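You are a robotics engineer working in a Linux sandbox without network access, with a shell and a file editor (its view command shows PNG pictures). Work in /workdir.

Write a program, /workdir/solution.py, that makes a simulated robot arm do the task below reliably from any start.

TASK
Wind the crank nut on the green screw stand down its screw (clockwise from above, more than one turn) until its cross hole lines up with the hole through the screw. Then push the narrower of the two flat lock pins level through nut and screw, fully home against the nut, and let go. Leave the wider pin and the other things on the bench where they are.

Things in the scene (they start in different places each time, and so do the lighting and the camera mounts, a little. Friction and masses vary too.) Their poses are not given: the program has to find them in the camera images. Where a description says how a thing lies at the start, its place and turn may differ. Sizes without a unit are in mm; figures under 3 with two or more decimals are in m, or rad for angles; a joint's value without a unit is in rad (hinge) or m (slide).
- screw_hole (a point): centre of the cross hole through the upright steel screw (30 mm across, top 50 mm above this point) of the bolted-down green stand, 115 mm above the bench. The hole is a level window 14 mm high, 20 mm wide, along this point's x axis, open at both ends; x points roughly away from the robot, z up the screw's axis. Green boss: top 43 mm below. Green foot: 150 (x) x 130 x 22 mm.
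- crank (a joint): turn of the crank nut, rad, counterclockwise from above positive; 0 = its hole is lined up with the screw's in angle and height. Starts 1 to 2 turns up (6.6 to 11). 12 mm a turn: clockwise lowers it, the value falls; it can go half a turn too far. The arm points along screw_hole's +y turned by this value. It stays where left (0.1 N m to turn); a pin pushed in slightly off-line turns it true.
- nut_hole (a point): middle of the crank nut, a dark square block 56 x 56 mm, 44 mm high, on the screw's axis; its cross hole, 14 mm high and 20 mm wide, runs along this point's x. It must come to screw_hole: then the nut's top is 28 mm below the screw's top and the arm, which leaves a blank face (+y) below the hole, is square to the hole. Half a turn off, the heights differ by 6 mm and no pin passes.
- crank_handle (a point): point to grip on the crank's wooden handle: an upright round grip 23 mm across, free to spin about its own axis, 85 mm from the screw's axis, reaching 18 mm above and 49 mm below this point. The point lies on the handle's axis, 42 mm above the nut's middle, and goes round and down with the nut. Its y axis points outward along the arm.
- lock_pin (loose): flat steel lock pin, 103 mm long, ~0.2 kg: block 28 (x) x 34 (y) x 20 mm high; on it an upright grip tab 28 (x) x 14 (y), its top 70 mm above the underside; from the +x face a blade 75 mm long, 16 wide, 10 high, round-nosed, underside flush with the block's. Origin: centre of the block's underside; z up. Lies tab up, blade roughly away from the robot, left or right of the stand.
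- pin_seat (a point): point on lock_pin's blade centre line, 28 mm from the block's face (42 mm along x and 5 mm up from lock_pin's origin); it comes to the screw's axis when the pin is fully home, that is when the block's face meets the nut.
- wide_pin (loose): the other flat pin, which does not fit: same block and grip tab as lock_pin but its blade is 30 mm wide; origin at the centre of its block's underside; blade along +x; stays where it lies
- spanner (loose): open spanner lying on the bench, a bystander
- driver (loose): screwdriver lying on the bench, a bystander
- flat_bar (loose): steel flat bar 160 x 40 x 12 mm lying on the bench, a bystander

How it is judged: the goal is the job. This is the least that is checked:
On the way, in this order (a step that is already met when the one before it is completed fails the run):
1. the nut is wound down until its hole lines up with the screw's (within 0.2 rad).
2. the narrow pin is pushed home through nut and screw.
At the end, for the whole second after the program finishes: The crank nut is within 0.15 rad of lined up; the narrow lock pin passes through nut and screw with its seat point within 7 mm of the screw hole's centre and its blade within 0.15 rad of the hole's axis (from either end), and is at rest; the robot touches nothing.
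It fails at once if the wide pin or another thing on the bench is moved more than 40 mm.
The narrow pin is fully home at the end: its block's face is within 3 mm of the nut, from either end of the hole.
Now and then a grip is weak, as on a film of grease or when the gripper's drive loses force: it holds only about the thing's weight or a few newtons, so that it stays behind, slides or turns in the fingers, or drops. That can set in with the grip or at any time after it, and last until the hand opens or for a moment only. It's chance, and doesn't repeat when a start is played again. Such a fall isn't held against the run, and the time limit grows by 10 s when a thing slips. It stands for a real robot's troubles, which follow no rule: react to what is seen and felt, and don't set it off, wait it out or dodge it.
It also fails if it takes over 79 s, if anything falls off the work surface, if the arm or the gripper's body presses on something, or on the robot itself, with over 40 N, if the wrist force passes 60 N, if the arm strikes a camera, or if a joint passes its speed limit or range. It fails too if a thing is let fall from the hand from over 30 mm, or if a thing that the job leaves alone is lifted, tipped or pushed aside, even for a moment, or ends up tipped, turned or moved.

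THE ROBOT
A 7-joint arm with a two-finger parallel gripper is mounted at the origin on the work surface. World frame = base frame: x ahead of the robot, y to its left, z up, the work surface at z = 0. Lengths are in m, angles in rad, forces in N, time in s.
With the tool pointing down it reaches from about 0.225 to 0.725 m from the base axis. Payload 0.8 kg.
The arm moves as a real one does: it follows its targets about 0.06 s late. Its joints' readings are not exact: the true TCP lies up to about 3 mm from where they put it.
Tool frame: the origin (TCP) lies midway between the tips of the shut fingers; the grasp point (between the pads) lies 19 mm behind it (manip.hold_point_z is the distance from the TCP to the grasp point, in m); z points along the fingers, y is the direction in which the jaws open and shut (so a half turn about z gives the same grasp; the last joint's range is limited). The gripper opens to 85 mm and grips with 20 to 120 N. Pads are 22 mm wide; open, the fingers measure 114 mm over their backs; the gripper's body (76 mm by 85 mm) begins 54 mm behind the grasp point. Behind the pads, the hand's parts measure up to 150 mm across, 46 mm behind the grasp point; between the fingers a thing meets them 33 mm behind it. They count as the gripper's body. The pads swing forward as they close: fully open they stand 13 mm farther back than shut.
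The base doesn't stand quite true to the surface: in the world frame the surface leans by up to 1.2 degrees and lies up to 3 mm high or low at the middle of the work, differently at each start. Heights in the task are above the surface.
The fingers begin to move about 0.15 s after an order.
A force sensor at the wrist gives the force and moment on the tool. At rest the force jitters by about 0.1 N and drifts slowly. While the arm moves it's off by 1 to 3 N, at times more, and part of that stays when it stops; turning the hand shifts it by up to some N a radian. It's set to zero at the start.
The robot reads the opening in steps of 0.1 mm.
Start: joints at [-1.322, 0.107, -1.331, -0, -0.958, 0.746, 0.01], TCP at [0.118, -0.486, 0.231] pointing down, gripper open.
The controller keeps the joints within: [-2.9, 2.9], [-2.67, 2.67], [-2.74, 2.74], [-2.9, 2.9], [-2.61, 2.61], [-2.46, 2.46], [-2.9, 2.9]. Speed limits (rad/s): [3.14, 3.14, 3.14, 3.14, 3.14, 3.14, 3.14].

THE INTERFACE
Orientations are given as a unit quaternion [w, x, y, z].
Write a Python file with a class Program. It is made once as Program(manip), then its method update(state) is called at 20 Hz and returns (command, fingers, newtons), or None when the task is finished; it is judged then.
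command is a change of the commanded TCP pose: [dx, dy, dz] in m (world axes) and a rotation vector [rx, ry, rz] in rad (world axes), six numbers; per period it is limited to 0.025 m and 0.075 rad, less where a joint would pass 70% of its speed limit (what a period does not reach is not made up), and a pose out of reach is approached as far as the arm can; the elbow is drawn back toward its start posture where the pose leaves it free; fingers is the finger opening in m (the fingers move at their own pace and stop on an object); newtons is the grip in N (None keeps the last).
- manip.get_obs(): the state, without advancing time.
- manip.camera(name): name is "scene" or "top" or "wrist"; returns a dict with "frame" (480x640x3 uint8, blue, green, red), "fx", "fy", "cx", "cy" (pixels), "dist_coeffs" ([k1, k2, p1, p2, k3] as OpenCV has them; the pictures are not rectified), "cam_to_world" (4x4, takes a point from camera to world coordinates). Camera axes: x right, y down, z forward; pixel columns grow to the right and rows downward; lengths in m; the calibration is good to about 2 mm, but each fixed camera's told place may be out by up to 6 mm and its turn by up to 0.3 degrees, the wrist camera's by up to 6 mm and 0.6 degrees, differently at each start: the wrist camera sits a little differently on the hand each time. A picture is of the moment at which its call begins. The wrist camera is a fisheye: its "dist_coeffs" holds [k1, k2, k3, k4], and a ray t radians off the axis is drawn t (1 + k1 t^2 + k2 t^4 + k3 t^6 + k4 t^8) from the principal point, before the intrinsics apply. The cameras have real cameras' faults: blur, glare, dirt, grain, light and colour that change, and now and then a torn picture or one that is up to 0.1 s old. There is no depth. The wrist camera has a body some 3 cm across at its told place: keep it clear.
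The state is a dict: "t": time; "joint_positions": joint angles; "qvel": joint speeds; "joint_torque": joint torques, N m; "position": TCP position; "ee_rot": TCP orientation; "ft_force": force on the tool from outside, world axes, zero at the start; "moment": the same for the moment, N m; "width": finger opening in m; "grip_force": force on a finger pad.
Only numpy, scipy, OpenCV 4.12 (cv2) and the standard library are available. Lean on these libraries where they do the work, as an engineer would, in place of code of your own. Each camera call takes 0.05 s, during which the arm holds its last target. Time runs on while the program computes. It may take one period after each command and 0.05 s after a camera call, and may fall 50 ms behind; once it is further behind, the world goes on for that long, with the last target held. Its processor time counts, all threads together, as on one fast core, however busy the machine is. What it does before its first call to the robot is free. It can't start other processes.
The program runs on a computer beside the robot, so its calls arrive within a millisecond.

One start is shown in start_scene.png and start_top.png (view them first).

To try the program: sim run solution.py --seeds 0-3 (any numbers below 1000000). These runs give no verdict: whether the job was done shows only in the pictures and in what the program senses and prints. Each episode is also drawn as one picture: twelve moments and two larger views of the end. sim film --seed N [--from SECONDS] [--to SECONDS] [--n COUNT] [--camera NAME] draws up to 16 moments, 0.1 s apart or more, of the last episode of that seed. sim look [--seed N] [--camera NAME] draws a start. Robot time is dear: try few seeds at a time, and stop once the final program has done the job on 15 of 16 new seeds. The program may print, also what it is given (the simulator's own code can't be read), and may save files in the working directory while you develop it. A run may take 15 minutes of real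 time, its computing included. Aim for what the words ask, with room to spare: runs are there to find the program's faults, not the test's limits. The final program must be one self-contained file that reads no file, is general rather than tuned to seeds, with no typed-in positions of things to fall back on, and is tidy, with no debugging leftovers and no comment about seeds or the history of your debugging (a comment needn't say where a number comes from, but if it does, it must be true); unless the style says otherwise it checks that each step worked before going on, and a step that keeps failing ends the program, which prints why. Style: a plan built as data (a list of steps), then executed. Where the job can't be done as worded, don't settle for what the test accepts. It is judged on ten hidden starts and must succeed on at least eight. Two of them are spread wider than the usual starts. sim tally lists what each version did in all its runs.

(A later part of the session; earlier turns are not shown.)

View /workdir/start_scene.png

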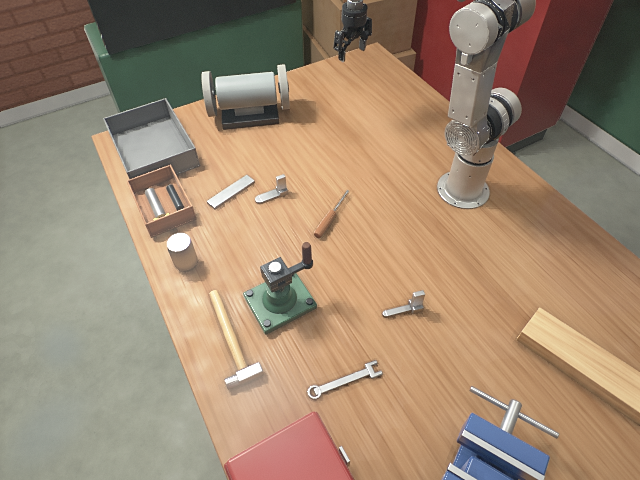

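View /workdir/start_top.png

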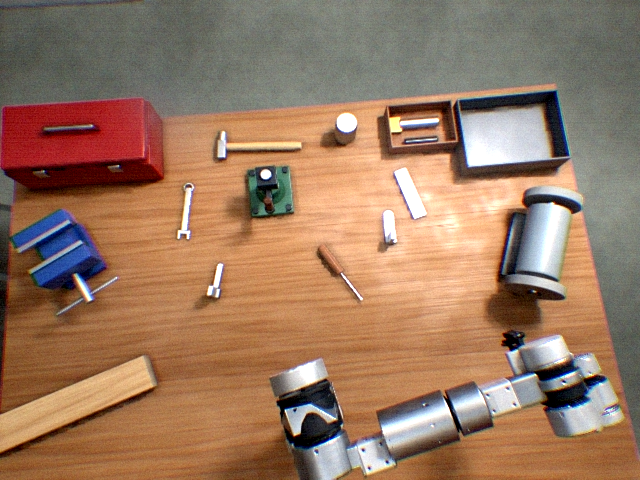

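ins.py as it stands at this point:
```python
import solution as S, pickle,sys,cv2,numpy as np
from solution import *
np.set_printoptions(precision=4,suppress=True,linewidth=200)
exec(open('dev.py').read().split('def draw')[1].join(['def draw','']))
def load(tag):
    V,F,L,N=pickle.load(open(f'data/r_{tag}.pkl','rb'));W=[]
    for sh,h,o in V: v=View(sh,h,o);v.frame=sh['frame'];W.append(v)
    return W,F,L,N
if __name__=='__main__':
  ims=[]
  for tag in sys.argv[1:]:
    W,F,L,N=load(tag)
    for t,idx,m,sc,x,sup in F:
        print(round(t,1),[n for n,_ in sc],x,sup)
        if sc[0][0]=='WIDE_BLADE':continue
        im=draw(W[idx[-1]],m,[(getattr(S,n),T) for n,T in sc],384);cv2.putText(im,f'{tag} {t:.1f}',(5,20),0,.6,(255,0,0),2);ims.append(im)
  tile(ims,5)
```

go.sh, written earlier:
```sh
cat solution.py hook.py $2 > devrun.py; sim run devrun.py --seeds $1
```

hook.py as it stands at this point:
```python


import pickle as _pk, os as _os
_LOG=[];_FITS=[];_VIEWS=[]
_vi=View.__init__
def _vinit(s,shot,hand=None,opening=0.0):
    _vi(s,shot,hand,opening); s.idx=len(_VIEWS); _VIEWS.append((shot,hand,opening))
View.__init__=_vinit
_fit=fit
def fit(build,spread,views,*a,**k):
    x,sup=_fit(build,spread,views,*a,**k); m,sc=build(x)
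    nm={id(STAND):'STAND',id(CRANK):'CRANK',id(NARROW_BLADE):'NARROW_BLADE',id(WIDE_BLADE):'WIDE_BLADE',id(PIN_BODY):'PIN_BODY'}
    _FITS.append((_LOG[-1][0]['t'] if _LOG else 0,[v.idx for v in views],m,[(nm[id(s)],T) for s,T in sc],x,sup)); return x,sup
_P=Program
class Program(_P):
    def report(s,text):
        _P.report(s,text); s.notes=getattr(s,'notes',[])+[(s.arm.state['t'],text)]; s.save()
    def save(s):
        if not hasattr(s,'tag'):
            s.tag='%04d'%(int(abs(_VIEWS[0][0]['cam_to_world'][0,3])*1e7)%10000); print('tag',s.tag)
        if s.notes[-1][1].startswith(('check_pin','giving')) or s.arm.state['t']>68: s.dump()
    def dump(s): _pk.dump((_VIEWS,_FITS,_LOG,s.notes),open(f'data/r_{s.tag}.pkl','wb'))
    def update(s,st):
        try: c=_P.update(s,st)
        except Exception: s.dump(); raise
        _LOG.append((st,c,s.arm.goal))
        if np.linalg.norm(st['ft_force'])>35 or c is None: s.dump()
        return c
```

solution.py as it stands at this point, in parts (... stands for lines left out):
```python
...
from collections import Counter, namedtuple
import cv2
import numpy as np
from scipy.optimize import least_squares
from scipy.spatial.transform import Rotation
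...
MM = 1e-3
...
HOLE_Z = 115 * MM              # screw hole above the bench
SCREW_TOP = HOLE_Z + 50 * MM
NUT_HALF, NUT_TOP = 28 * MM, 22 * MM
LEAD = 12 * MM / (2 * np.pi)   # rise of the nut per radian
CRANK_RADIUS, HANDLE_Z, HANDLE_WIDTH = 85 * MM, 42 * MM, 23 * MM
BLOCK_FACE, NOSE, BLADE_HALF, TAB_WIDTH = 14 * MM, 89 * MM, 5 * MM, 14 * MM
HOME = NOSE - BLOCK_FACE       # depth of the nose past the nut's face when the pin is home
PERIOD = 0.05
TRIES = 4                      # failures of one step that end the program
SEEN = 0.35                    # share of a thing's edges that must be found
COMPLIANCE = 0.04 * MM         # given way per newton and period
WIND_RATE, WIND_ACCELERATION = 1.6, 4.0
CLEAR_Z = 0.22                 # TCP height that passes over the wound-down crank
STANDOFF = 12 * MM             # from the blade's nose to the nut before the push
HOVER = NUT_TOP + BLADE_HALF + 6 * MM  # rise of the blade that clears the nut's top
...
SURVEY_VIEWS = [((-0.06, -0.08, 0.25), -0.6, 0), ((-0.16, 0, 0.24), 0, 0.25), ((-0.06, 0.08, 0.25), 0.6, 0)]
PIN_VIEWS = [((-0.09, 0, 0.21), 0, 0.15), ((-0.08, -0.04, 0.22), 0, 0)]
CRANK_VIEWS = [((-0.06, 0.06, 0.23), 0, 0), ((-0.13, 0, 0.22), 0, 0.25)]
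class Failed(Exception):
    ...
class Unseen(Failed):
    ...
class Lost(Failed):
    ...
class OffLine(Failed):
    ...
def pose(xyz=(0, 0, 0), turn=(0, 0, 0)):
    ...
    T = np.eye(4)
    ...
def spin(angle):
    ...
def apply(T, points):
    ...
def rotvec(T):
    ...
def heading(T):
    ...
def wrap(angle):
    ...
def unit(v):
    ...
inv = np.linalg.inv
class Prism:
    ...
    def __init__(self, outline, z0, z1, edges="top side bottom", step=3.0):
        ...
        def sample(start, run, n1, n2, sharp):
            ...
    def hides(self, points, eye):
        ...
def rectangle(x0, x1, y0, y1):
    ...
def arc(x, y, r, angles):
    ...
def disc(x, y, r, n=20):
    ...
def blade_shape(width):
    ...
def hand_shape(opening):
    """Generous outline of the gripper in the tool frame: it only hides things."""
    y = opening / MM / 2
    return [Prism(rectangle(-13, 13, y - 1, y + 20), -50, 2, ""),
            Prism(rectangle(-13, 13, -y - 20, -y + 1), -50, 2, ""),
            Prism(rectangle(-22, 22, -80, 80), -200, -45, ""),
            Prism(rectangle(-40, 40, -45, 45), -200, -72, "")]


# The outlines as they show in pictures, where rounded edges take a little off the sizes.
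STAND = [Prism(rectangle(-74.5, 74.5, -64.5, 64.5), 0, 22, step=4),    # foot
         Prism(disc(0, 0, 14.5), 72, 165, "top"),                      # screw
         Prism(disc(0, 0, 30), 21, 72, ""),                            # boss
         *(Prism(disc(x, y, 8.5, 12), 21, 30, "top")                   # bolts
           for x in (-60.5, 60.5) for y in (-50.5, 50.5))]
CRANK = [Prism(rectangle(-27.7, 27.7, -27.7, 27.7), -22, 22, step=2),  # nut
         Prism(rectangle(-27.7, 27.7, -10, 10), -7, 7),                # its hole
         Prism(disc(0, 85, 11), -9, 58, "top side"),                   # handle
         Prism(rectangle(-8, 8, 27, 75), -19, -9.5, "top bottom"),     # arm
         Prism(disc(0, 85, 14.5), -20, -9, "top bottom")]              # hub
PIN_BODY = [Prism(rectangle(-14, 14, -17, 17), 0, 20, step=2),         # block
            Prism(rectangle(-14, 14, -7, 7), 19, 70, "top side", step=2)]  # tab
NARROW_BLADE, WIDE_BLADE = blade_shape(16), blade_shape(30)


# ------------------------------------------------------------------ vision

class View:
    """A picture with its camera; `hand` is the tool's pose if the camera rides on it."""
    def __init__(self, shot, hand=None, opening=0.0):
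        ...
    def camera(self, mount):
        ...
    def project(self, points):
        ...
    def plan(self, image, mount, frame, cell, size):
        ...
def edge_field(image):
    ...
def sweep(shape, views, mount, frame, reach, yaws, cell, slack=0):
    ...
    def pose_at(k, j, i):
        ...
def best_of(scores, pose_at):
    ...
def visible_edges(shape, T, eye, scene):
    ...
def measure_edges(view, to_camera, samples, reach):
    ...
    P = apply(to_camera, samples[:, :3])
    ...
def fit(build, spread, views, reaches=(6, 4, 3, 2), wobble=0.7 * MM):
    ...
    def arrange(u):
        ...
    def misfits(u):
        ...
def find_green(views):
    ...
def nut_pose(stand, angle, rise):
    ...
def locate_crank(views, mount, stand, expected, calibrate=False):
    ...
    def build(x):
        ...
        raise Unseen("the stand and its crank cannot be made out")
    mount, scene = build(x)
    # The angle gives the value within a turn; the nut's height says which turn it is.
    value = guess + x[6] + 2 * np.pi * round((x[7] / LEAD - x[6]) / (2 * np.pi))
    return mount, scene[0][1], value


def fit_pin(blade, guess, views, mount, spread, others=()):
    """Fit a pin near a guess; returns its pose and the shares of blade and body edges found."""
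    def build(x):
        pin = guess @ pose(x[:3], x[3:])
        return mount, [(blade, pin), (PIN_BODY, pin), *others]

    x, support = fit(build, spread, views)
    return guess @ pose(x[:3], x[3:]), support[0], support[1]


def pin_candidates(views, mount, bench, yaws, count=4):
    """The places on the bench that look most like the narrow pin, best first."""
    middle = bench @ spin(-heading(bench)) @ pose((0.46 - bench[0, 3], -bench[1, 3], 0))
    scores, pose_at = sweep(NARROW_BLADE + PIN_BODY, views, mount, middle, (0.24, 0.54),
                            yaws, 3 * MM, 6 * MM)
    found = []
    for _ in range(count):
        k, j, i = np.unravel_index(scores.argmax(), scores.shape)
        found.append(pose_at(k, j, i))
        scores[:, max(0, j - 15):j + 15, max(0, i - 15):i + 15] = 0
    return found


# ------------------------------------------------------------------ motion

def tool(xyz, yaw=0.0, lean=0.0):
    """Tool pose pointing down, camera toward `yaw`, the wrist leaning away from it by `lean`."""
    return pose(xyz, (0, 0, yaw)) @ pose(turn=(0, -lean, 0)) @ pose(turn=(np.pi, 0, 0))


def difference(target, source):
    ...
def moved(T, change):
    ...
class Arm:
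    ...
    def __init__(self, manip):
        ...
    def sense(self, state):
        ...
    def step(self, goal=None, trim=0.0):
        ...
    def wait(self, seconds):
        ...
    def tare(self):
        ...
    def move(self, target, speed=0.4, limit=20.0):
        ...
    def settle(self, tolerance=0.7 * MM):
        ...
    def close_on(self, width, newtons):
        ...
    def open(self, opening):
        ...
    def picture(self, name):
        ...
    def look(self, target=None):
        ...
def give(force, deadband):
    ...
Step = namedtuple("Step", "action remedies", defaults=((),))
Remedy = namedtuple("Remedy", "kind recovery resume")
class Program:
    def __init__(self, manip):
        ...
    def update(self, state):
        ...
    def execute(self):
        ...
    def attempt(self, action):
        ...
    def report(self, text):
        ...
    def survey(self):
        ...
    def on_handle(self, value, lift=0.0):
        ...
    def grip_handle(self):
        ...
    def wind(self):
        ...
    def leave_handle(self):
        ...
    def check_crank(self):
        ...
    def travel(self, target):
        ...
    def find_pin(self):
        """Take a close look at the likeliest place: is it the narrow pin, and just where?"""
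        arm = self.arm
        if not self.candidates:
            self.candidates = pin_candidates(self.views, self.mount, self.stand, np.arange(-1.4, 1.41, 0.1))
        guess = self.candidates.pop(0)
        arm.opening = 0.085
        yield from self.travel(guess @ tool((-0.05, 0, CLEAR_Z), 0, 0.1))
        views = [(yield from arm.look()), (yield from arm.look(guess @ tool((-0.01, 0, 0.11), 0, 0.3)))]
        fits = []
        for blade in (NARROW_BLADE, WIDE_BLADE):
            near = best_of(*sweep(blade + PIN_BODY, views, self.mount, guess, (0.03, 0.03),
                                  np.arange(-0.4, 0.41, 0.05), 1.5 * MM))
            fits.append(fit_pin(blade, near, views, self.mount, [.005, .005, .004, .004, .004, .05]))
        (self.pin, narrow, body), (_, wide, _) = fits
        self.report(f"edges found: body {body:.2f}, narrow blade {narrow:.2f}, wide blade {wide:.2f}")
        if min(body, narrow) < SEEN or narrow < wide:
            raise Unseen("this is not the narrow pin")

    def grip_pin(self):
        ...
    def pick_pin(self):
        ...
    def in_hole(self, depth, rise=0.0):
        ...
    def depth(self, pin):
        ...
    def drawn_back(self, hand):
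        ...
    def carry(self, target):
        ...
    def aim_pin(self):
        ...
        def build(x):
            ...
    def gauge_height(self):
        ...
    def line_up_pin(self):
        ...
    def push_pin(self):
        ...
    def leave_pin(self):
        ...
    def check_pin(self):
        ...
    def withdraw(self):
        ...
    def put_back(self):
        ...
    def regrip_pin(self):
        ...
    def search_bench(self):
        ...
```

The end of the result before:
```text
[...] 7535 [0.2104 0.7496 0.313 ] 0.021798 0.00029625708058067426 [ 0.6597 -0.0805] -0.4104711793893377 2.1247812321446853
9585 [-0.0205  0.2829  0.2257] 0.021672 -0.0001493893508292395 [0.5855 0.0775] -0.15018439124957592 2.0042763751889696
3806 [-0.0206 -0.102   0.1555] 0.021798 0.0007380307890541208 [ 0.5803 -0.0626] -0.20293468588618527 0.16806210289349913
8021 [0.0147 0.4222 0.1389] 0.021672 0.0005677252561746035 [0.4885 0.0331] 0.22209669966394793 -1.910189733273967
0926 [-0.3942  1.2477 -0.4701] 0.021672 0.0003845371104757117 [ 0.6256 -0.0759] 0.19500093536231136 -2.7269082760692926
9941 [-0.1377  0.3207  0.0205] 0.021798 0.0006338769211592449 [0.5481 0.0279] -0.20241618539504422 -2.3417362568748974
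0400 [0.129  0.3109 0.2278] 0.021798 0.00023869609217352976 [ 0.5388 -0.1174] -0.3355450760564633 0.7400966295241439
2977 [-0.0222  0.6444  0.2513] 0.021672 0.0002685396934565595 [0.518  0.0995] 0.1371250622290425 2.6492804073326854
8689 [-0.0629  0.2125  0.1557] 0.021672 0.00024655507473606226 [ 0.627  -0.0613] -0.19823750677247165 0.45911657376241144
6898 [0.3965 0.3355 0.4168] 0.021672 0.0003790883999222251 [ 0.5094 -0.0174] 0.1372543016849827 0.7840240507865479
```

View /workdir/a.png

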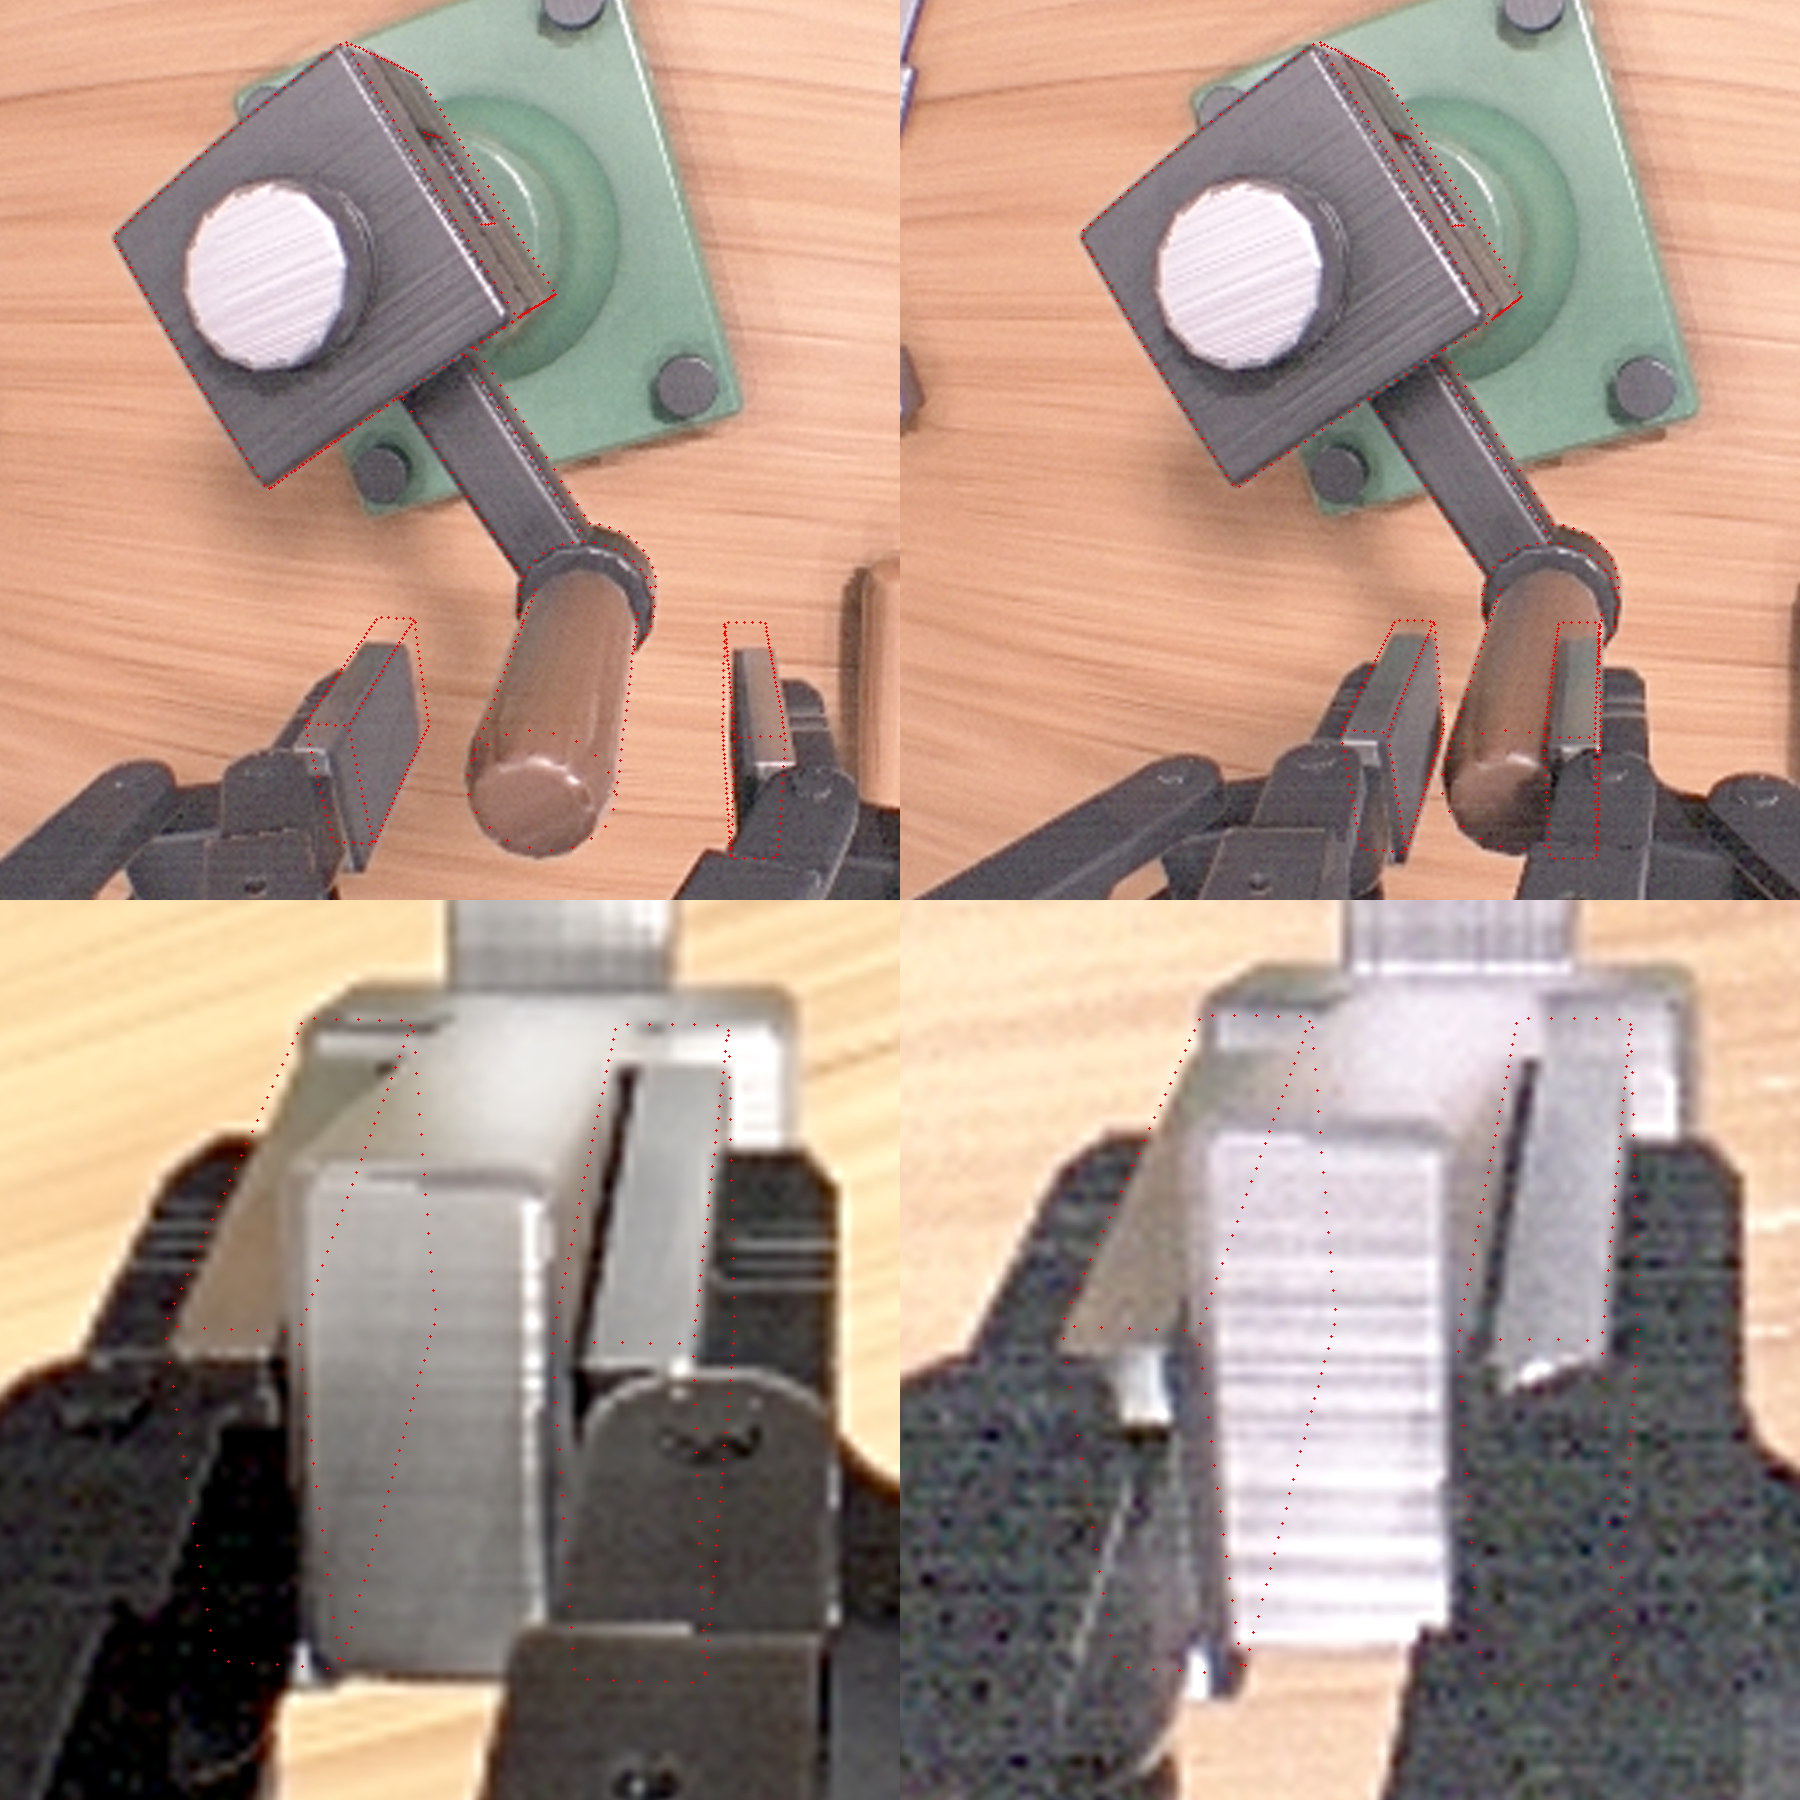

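```bash
cd /workdir; cat > x14.py <<'E'

_P2=Program
class Program(_P2):
    def execute(s):
        arm=s.arm
        yield from s.survey()
        arm.opening = 0
        N=nut_pose(s.stand,s.crank,s.crank*LEAD)
        def probe(name,start,d,n=45):
            T=N@tool(np.array(start)*MM,np.arctan2(d[1],d[0]) if name!='in' else np.pi/2)
            if abs(wrap(heading(T)))>1.6: T=T@spin(np.pi)
            up=T.copy();up[2,3]=.225
            yield from arm.move(up); yield from arm.settle(); yield from arm.move(T,.1,6); yield from arm.wait(.2)
            b=yield from arm.tare(); first=None
            for i in range(n):
                yield from arm.step(moved(arm.goal,N[:3,:3]@np.array(d)*.8*MM))
                f=N[:3,:3].T@(arm.force-b); p=apply(inv(N),arm.pose[:3,3])/MM
                if i%3==0: print(name,p.round(1),f.round(1))
                if np.linalg.norm(f)>9: break
            yield from arm.move(T,.1); yield from arm.move(up)
            v=yield from arm.look()
        yield from probe('cw',(-38,85,30),(1,0,0),50)
        yield from s.attempt(s.check_crank); arm.opening=0
        N=nut_pose(s.stand,s.crank,s.crank*LEAD)
        yield from probe('in',(0,122,30),(0,-1,0))
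        s.report('giving')
E
sh go.sh 14 x14.py
```

```text
seed 14: ran (23.97 s, 0.92 s of it while the program computed)
  peaks (forces smoothed over 0.04 s; joint_speed as a share of its limit): {'wrist_N': 10.31, 'joint_speed': 0.38}
  printed:
      5.8 s  the crank is 8.12 rad up
    tag 9347
    cw [-37.6  85.2  29.5] [ 0.2 -0.2 -0.1]
    cw [-35.9  85.4  28.7] [ 0.4 -0.5  0.4]
    cw [-33.2  85.2  29.3] [-0.1 -0.6  0.3]
    cw [-30.5  85.3  29.5] [-0.  -0.2 -0.4]
    cw [-27.9  85.2  29.6] [-0.5 -0.2  0.3]
    cw [-25.5  85.3  29.6] [-0.1  0.1  0.4]
    cw [-23.   85.3  29.6] [-0.1 -0.3 -0. ]
    cw [-20.6  85.3  29.6] [-0.5 -0.3 -0.1]
    cw [-18.2  85.3  29.6] [-0.1 -0.5 -0.5]
    cw [-15.8  85.3  29.6] [-0.2 -0.1 -0.1]
    cw [-13.4  85.3  29.6] [ 0.2 -0.5 -0.1]
    cw [-13.1  84.7  29.7] [-3.8  0.2 -1.3]
    cw [-13.   84.8  29.8] [-7.5 -0.1 -2.6]
     17.2 s  the crank is at 8.108 rad
     17.2 s  check_crank failed: the holes are not lined up
    in [  0.3 122.7  29.6] [-0.  -0.1 -0.1]
    in [  0.4 121.4  28.4] [ 0.4  0.1 -0.4]
    in [1.000e-01 1.183e+02 2.920e+01] [-0.1 -0.2  0. ]
    in [  0.3 115.7  29.4] [-0.2  0.3 -0.3]
    in [  0.3 113.2  29.6] [ 0.2  0.5 -0.2]
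    in [  0.3 110.7  29.6] [-0.4  0.1  0.4]
    in [  0.3 108.3  29.6] [ 0.4  0.3 -0. ]
    in [  0.8 107.7  29.6] [-0.1  2.9  1.5]
    in [  0.6 107.6  29.6] [-0.5  6.8  3.9]
     22.5 s  giving
seed 14 drawn, picture: /workdir/pics/film_22_14.png
1 run
```

```bash
cd /workdir; python3 - <<'E'
s=open('x14.py').read()
a=s.index("        yield from probe('cw'")
s=s[:a]+'''        yield from probe('ccw',(45,85,30),(-1,0,0),50)
        yield from probe('nutcw',(-22,-48,10),(0,1,0),30)
        yield from probe('nutccw',(22,-48,10),(0,1,0),30)
        yield from s.attempt(s.check_crank)
        s.report('giving')
'''
s=s.replace('>9: break','>14: break').replace('i%3==0','i%2==0')
open('x14.py','w').write(s)
E
sh go.sh 14 x14.py
```

```text
seed 14: ran (29.35 s, 1.0 s of it while the program computed)
  peaks (forces smoothed over 0.04 s; joint_speed as a share of its limit): {'wrist_N': 15.45, 'joint_speed': 0.42}
  printed:
      5.8 s  the crank is 8.12 rad up
    tag 9347
    ccw [45.  84.5 30.2] [ 0.  -0.2 -0.2]
    ccw [43.5 84.8 29.7] [ 0.  -0.3 -0.1]
    ccw [42.3 85.3 29.1] [ 0.7 -0.5  0.2]
    ccw [40.2 84.8 29.7] [ 0.3 -1.1  0.1]
    ccw [38.6 84.7 30. ] [ 0.1 -0.4 -0.1]
    ccw [37.  84.7 30.1] [ 0.4 -0.2 -0.6]
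    ccw [35.3 84.6 30.1] [-0.1 -0.3 -0.1]
    ccw [33.7 84.6 30.2] [ 0.5 -0.5 -0.2]
    ccw [32.1 84.6 30.2] [0.3 0.  0.1]
    ccw [31.9 84.6 30.2] [ 2.5 -0.6  0.9]
    ccw [31.9 84.7 30.2] [ 4.9 -0.7  1.8]
    ccw [31.8 84.7 30.2] [ 7.5 -0.8  2.6]
    ccw [31.8 84.8 30.2] [ 9.6 -0.8  3.3]
    ccw [31.8 84.9 30.2] [11.4 -0.7  4.3]
    ccw [31.8 85.1 30.2] [13.2 -0.7  5. ]
    nutcw [-22.2 -48.9  11.3] [ 0.3 -0.   0.4]
    nutcw [-21.8 -47.8  10.2] [ 1.   0.1 -0.2]
    nutcw [-21.7 -45.6  10.1] [0.4 0.4 0.1]
    nutcw [-21.9 -44.2  10.8] [-0.1 -0.   0.1]
    nutcw [-22.  -42.4  11.1] [-0.6 -0.8 -0.2]
    nutcw [-22.1 -40.6  11.1] [-0.2 -0.3 -0.1]
    nutcw [-22.1 -39.   11.2] [-0.1  0.2 -0.1]
    nutcw [-22.2 -37.7  11.3] [-0.  -1.2 -0.3]
    nutcw [-22.2 -37.7  11.4] [ 0.4 -3.2 -1.3]
    nutcw [-22.2 -37.7  11.5] [ 0.4 -5.5 -2.8]
    nutcw [-22.2 -37.7  11.6] [ 0.2 -7.6 -3.7]
    nutcw [-22.3 -37.7  11.6] [ 0.7 -9.4 -4.4]
    nutcw [-22.3 -37.7  11.7] [  0.5 -10.9  -5.3]
    nutcw [-22.3 -37.7  11.8] [  0.8 -12.2  -6. ]
    nutccw [ 21.7 -48.2  10. ] [0.1 0.2 0.1]
    nutccw [ 21.8 -47.    8.9] [ 0.  -0.  -0.2]
    nutccw [ 21.7 -45.1   9. ] [ 0.   0.5 -0.3]
    nutccw [ 21.7 -43.6   9.6] [-0.4 -0.   0.1]
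    nutccw [ 21.7 -41.8   9.7] [ 0.5  0.6 -0.3]
    nutccw [ 21.7 -41.5   9.9] [-0.1 -2.3 -1.4]
    nutccw [ 21.6 -41.5  10. ] [ 0.6 -4.5 -2.4]
    nutccw [ 21.6 -41.5  10.1] [ 0.6 -6.9 -4.1]
    nutccw [ 21.6 -41.5  10.1] [ 1.  -8.4 -4.7]
    nutccw [ 21.6 -41.6  10.2] [ 1.1 -9.8 -6. ]
    nutccw [ 21.6 -41.6  10.3] [  1.1 -11.7  -7. ]
     27.6 s  the crank is at 8.110 rad
     27.6 s  check_crank failed: the holes are not lined up
     27.6 s  giving
seed 14 drawn, picture: /workdir/pics/film_23_14.png
1 run
```

```bash
cd /workdir; cat > x14.py <<'E'

_P2=Program
class Program(_P2):
    def execute(s):
        arm=s.arm
        yield from s.survey()
        s.crank-=.1
        yield from s.grip_handle()
        N=nut_pose(s.stand,s.crank,0);g0=arm.goal;p0=arm.pose[:3,3]
        for d in ((-1,0,0),(0,0,-1),(0,0,1),(1,0,0)):
            for i in range(30):
                yield from arm.step(moved(arm.goal,N[:3,:3]@np.array(d)*1*MM))
                f=N[:3,:3].T@(arm.force-s.bias)
                if np.linalg.norm(f)>26: break
            print(d,f.round(1),(N[:3,:3].T@(arm.pose[:3,3]-p0)/MM).round(1))
            yield from arm.move(g0,limit=50)
        yield from s.leave_handle()
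        s.report('giving')
E
sh go.sh 14 x14.py; sim look --seed 14 --camera top
```

```text
seed 14: ran (17.97 s, 0.72 s of it while the program computed)
  peaks (forces smoothed over 0.04 s; joint_speed as a share of its limit): {'wrist_N': 29.68, 'joint_speed': 0.38}
  printed:
      5.8 s  the crank is 8.12 rad up
    tag 9347
    (-1, 0, 0) [24.9 -2.6  9.3] [-2.4  0.4 -0.4]
    (0, 0, -1) [ 2.5  6.2 26.5] [-1.9  0.2 -1. ]
    (0, 0, 1) [ -6.5  -8.3 -26.5] [-1.8 -0.3  1. ]
    (1, 0, 0) [-25.2  -0.4 -10. ] [-1.4 -0.4  0.4]
     16.7 s  giving
seed 14 drawn, picture: /workdir/pics/film_24_14.png
1 run
picture: /workdir/pics/look_14.png
```

```bash
cd /workdir; for s in $(seq 100 129); do sim look --seed $s --camera top; done | awk '{print $2}' > looks.txt; python3 -c "
import cv2,numpy as np
t=[cv2.imread(f.strip())[110:350,120:504] for f in open('looks.txt')]
cv2.imwrite('b.png',np.vstack([np.hstack(t[i:i+5]) for i in range(0,30,5)]))"
python3 - <<'E'
s=open('solution.py').read()
def rep(a,b):
    global s
    assert s.count(a)>=1,a
    s=s.replace(a,b)
def between(a,b,new):
    global s
    i=s.index(a);j=s.index(b,i) if b else len(s)
    s=s[:i]+new+s[j:]
between('PIN_BODY = [','NARROW_BLADE, WIDE','''BLOCK = [Prism(rectangle(-14, 14, -17, 17), 0, 20, step=2)]
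TAB = [Prism(rectangle(-13.7, 13.7, -6.7, 6.7), 19, 70, "top side", step=2)]
''')
between('    return [Prism(rectangle(-13, 13, y - 1','\n\n\n# The outlines','''    return [Prism(rectangle(-12, 12, y + 1, y + 20), -50, 0, ""),      # fingers
            Prism(rectangle(-12, 12, -y - 20, -y - 1), -50, 0, ""),
            Prism(rectangle(-20, 20, y - 2, 80), -200, -50, ""),       # their links
            Prism(rectangle(-20, 20, -80, -y + 2), -200, -50, ""),
            Prism(rectangle(-40, 40, -45, 45), -200, -72, "")]         # body''') if '\n\n\n# The outlines' in s else between('    return [Prism(rectangle(-13, 13, y - 1','\n\n# The outlines','XX')
between('def fit_pin','# ------------------------------------------------------------------ motion','''def pin_parts(blade, T):
    return [(blade, T), (BLOCK, T), (TAB, T)]


def fit_pin(blade, guess, views, mount, spread, others=()):
    """Fit a pin near a guess; returns its pose and the shares of blade, block and tab edges found."""
    def place(x):
        return guess @ pose(x[:3], x[3:])

    x, support = fit(lambda x: (mount, pin_parts(blade, place(x)) + list(others)), spread, views)
    return place(x), support[:3]


def propped(pitch):
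    """A pin's pose over its flat one when it rests on its block's heel, nose up by `pitch`."""
    return pose((-BLOCK_FACE, 0, 0), (0, -pitch, 0)) @ pose((BLOCK_FACE, 0, 0))


def pin_candidates(views, mount, bench, middle, reach, swing):
    """The places on the bench around `middle` that look most like the narrow pin, best first."""
    frame = bench @ spin(-heading(bench))
    frame = frame @ pose((*(middle - frame[:2, 3]), 0))
    scores, pose_at = sweep(NARROW_BLADE + BLOCK + TAB, views, mount, frame, reach,
                            np.arange(-swing, swing, 0.1), 3 * MM, 6 * MM)
    found = []
    for _ in range(TRIES):
        k, j, i = np.unravel_index(scores.argmax(), scores.shape)
        found.append(pose_at(k, j, i))
        scores[:, max(0, j - 15):j + 15, max(0, i - 15):i + 15] = 0
    return found


def identify_pin(guess, views, mount, fallen):
    """The narrow pin's pose near a guess. One that has fallen may rest with its blade on something."""
    def best_fit(blade):
        flat = best_of(*sweep(blade + BLOCK + TAB, views, mount, guess, (0.03, 0.03),
                              np.arange(-0.4, 0.41, 0.05), 1.5 * MM))
        pitches, tilt = ((0, 0.15, 0.3, 0.45), 0.08) if fallen else ((0,), 0.004)
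        fits = [fit_pin(blade, flat @ propped(pitch), views, mount, [.005, .005, .004, tilt, tilt, .05])
                for pitch in pitches]
        return max(fits, key=lambda result: result[1].sum())

    pin, narrow = best_fit(NARROW_BLADE)
    _, wide = best_fit(WIDE_BLADE)
    print(narrow.round(2), wide.round(2), rotvec(pin).round(2))
    if narrow.min() < SEEN or narrow[0] < wide[0]:
        raise Unseen("this is not the narrow pin")
    return pin


''')
open('solution.py','w').write(s)
E
sed -i "s/id(PIN_BODY):'PIN_BODY'/id(BLOCK):'BLOCK',id(TAB):'TAB'/" hook.py
cat > t4.py <<'E'
from ins import *
import time
ims=[]
for tag in '6256 7535 9585 3806 8021 0926 9941 0400 2977 8689 6898'.split():
    W,F,L,N=load(tag)
    for t,idx,m,sc,x,sup in F:
        if sc[0][0]=='NARROW_BLADE' and len(sc)==2 and t<52:
            g=sc[0][1];g=pose(g[:3,3]+[.004,-.003,0],(0,0,heading(g)+.05));V=[W[i] for i in idx]
            for fallen in ([False] if t<26 else [False,True]):
              print(tag,round(t,1),fallen,end=' ');t0=time.time()
              try: p=identify_pin(g,V,m,fallen); ims.append(draw(V[1],m,pin_parts(NARROW_BLADE,p),320))
              except Failed: print('  rejected')
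print(time.time()-t0);tile(ims,6)
E
OMP_NUM_THREADS=1 python3 t4.py
```

View /workdir/b.png

View /workdir/a.png

```text
6256 23.5 False [0.85 0.61 0.61] [0.26 0.49 0.59] [-0.    0.   -0.04]
7535 24.6 False [0.9  0.55 0.67] [0.59 0.57 0.68] [ 0.   -0.    0.56]
9585 23.2 False [0.92 0.44 0.5 ] [0.28 0.49 0.41] [-0.    0.    0.33]
3806 21.1 False [0.89 0.53 0.6 ] [0.51 0.6  0.61] [-0.    0.   -0.18]
8021 24.1 False [0.92 0.55 0.56] [0.19 0.62 0.52] [ 0.  -0.  -0.7]
0926 25.6 False [0.86 0.51 0.5 ] [0.38 0.59 0.47] [-0.  -0.  -0.7]
9941 23.7 False [0.89 0.53 0.53] [0.29 0.45 0.5 ] [-0.    0.   -0.59]
9941 32.7 False [0.9  0.53 0.6 ] [0.25 0.48 0.49] [-0.   0.  -0.6]
9941 32.7 True [0.9  0.49 0.57] [0.26 0.48 0.51] [-0.01 -0.01 -0.6 ]
0400 21.7 False [0.9  0.6  0.61] [0.21 0.68 0.6 ] [ 0.   -0.   -0.27]
2977 22.1 False [0.91 0.59 0.59] [0.27 0.55 0.6 ] [ 0.   -0.    0.08]
2977 32.1 False [0.27 0.41 0.43] [0.9  0.64 0.61] [-0.   0.  -0.3]
  rejected
2977 32.1 True [0.29 0.38 0.46] [0.9  0.63 0.6 ] [-0.02 -0.   -0.3 ]
  rejected
2977 36.0 False [0.88 0.65 0.25] [0.32 0.18 0.29] [ 0.  -0.   0.5]
  rejected
2977 36.0 True [0.92 0.59 0.48] [0.38 0.29 0.24] [ 0.05 -0.24  0.49]
2977 48.6 False [0.88 0.45 0.32] [0.31 0.25 0.24] [ 0.  -0.   0.5]
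  rejected
2977 48.6 True [0.92 0.55 0.59] [0.34 0.36 0.28] [ 0.05 -0.22  0.49]
8689 21.5 False [0.93 0.61 0.55] [0.55 0.58 0.55] [-0.   -0.    0.53]
8689 31.7 False [0.82 0.59 0.37] [0.55 0.43 0.26] [ 0.    0.   -0.26]
8689 31.7 True [0.84 0.68 0.32] [0.53 0.47 0.24] [ 0.06  0.03 -0.26]
  rejected
8689 38.5 False [0.84 0.6  0.33] [0.55 0.51 0.31] [ 0.    0.   -0.26]
  rejected
8689 38.5 True [0.79 0.64 0.36] [0.55 0.47 0.31] [ 0.06  0.03 -0.26]
8689 44.6 False [0.84 0.62 0.34] [0.54 0.54 0.31] [ 0.    0.   -0.26]
  rejected
8689 44.6 True [0.78 0.67 0.28] [0.55 0.49 0.31] [ 0.06  0.03 -0.26]
  rejected
8689 50.8 False [0.84 0.61 0.29] [0.54 0.54 0.33] [ 0.    0.   -0.25]
  rejected
8689 50.8 True [0.79 0.67 0.44] [0.55 0.53 0.34] [ 0.06  0.03 -0.26]
6898 21.1 False [0.91 0.59 0.55] [0.22 0.44 0.56] [ 0.   -0.   -0.04]
6898 31.6 False [0.93 0.59 0.58] [0.08 0.66 0.69] [0.   0.   0.13]
6898 31.6 True [0.92 0.57 0.54] [0.16 0.67 0.58] [ 0.02 -0.    0.12]
0.7628772258758545
```

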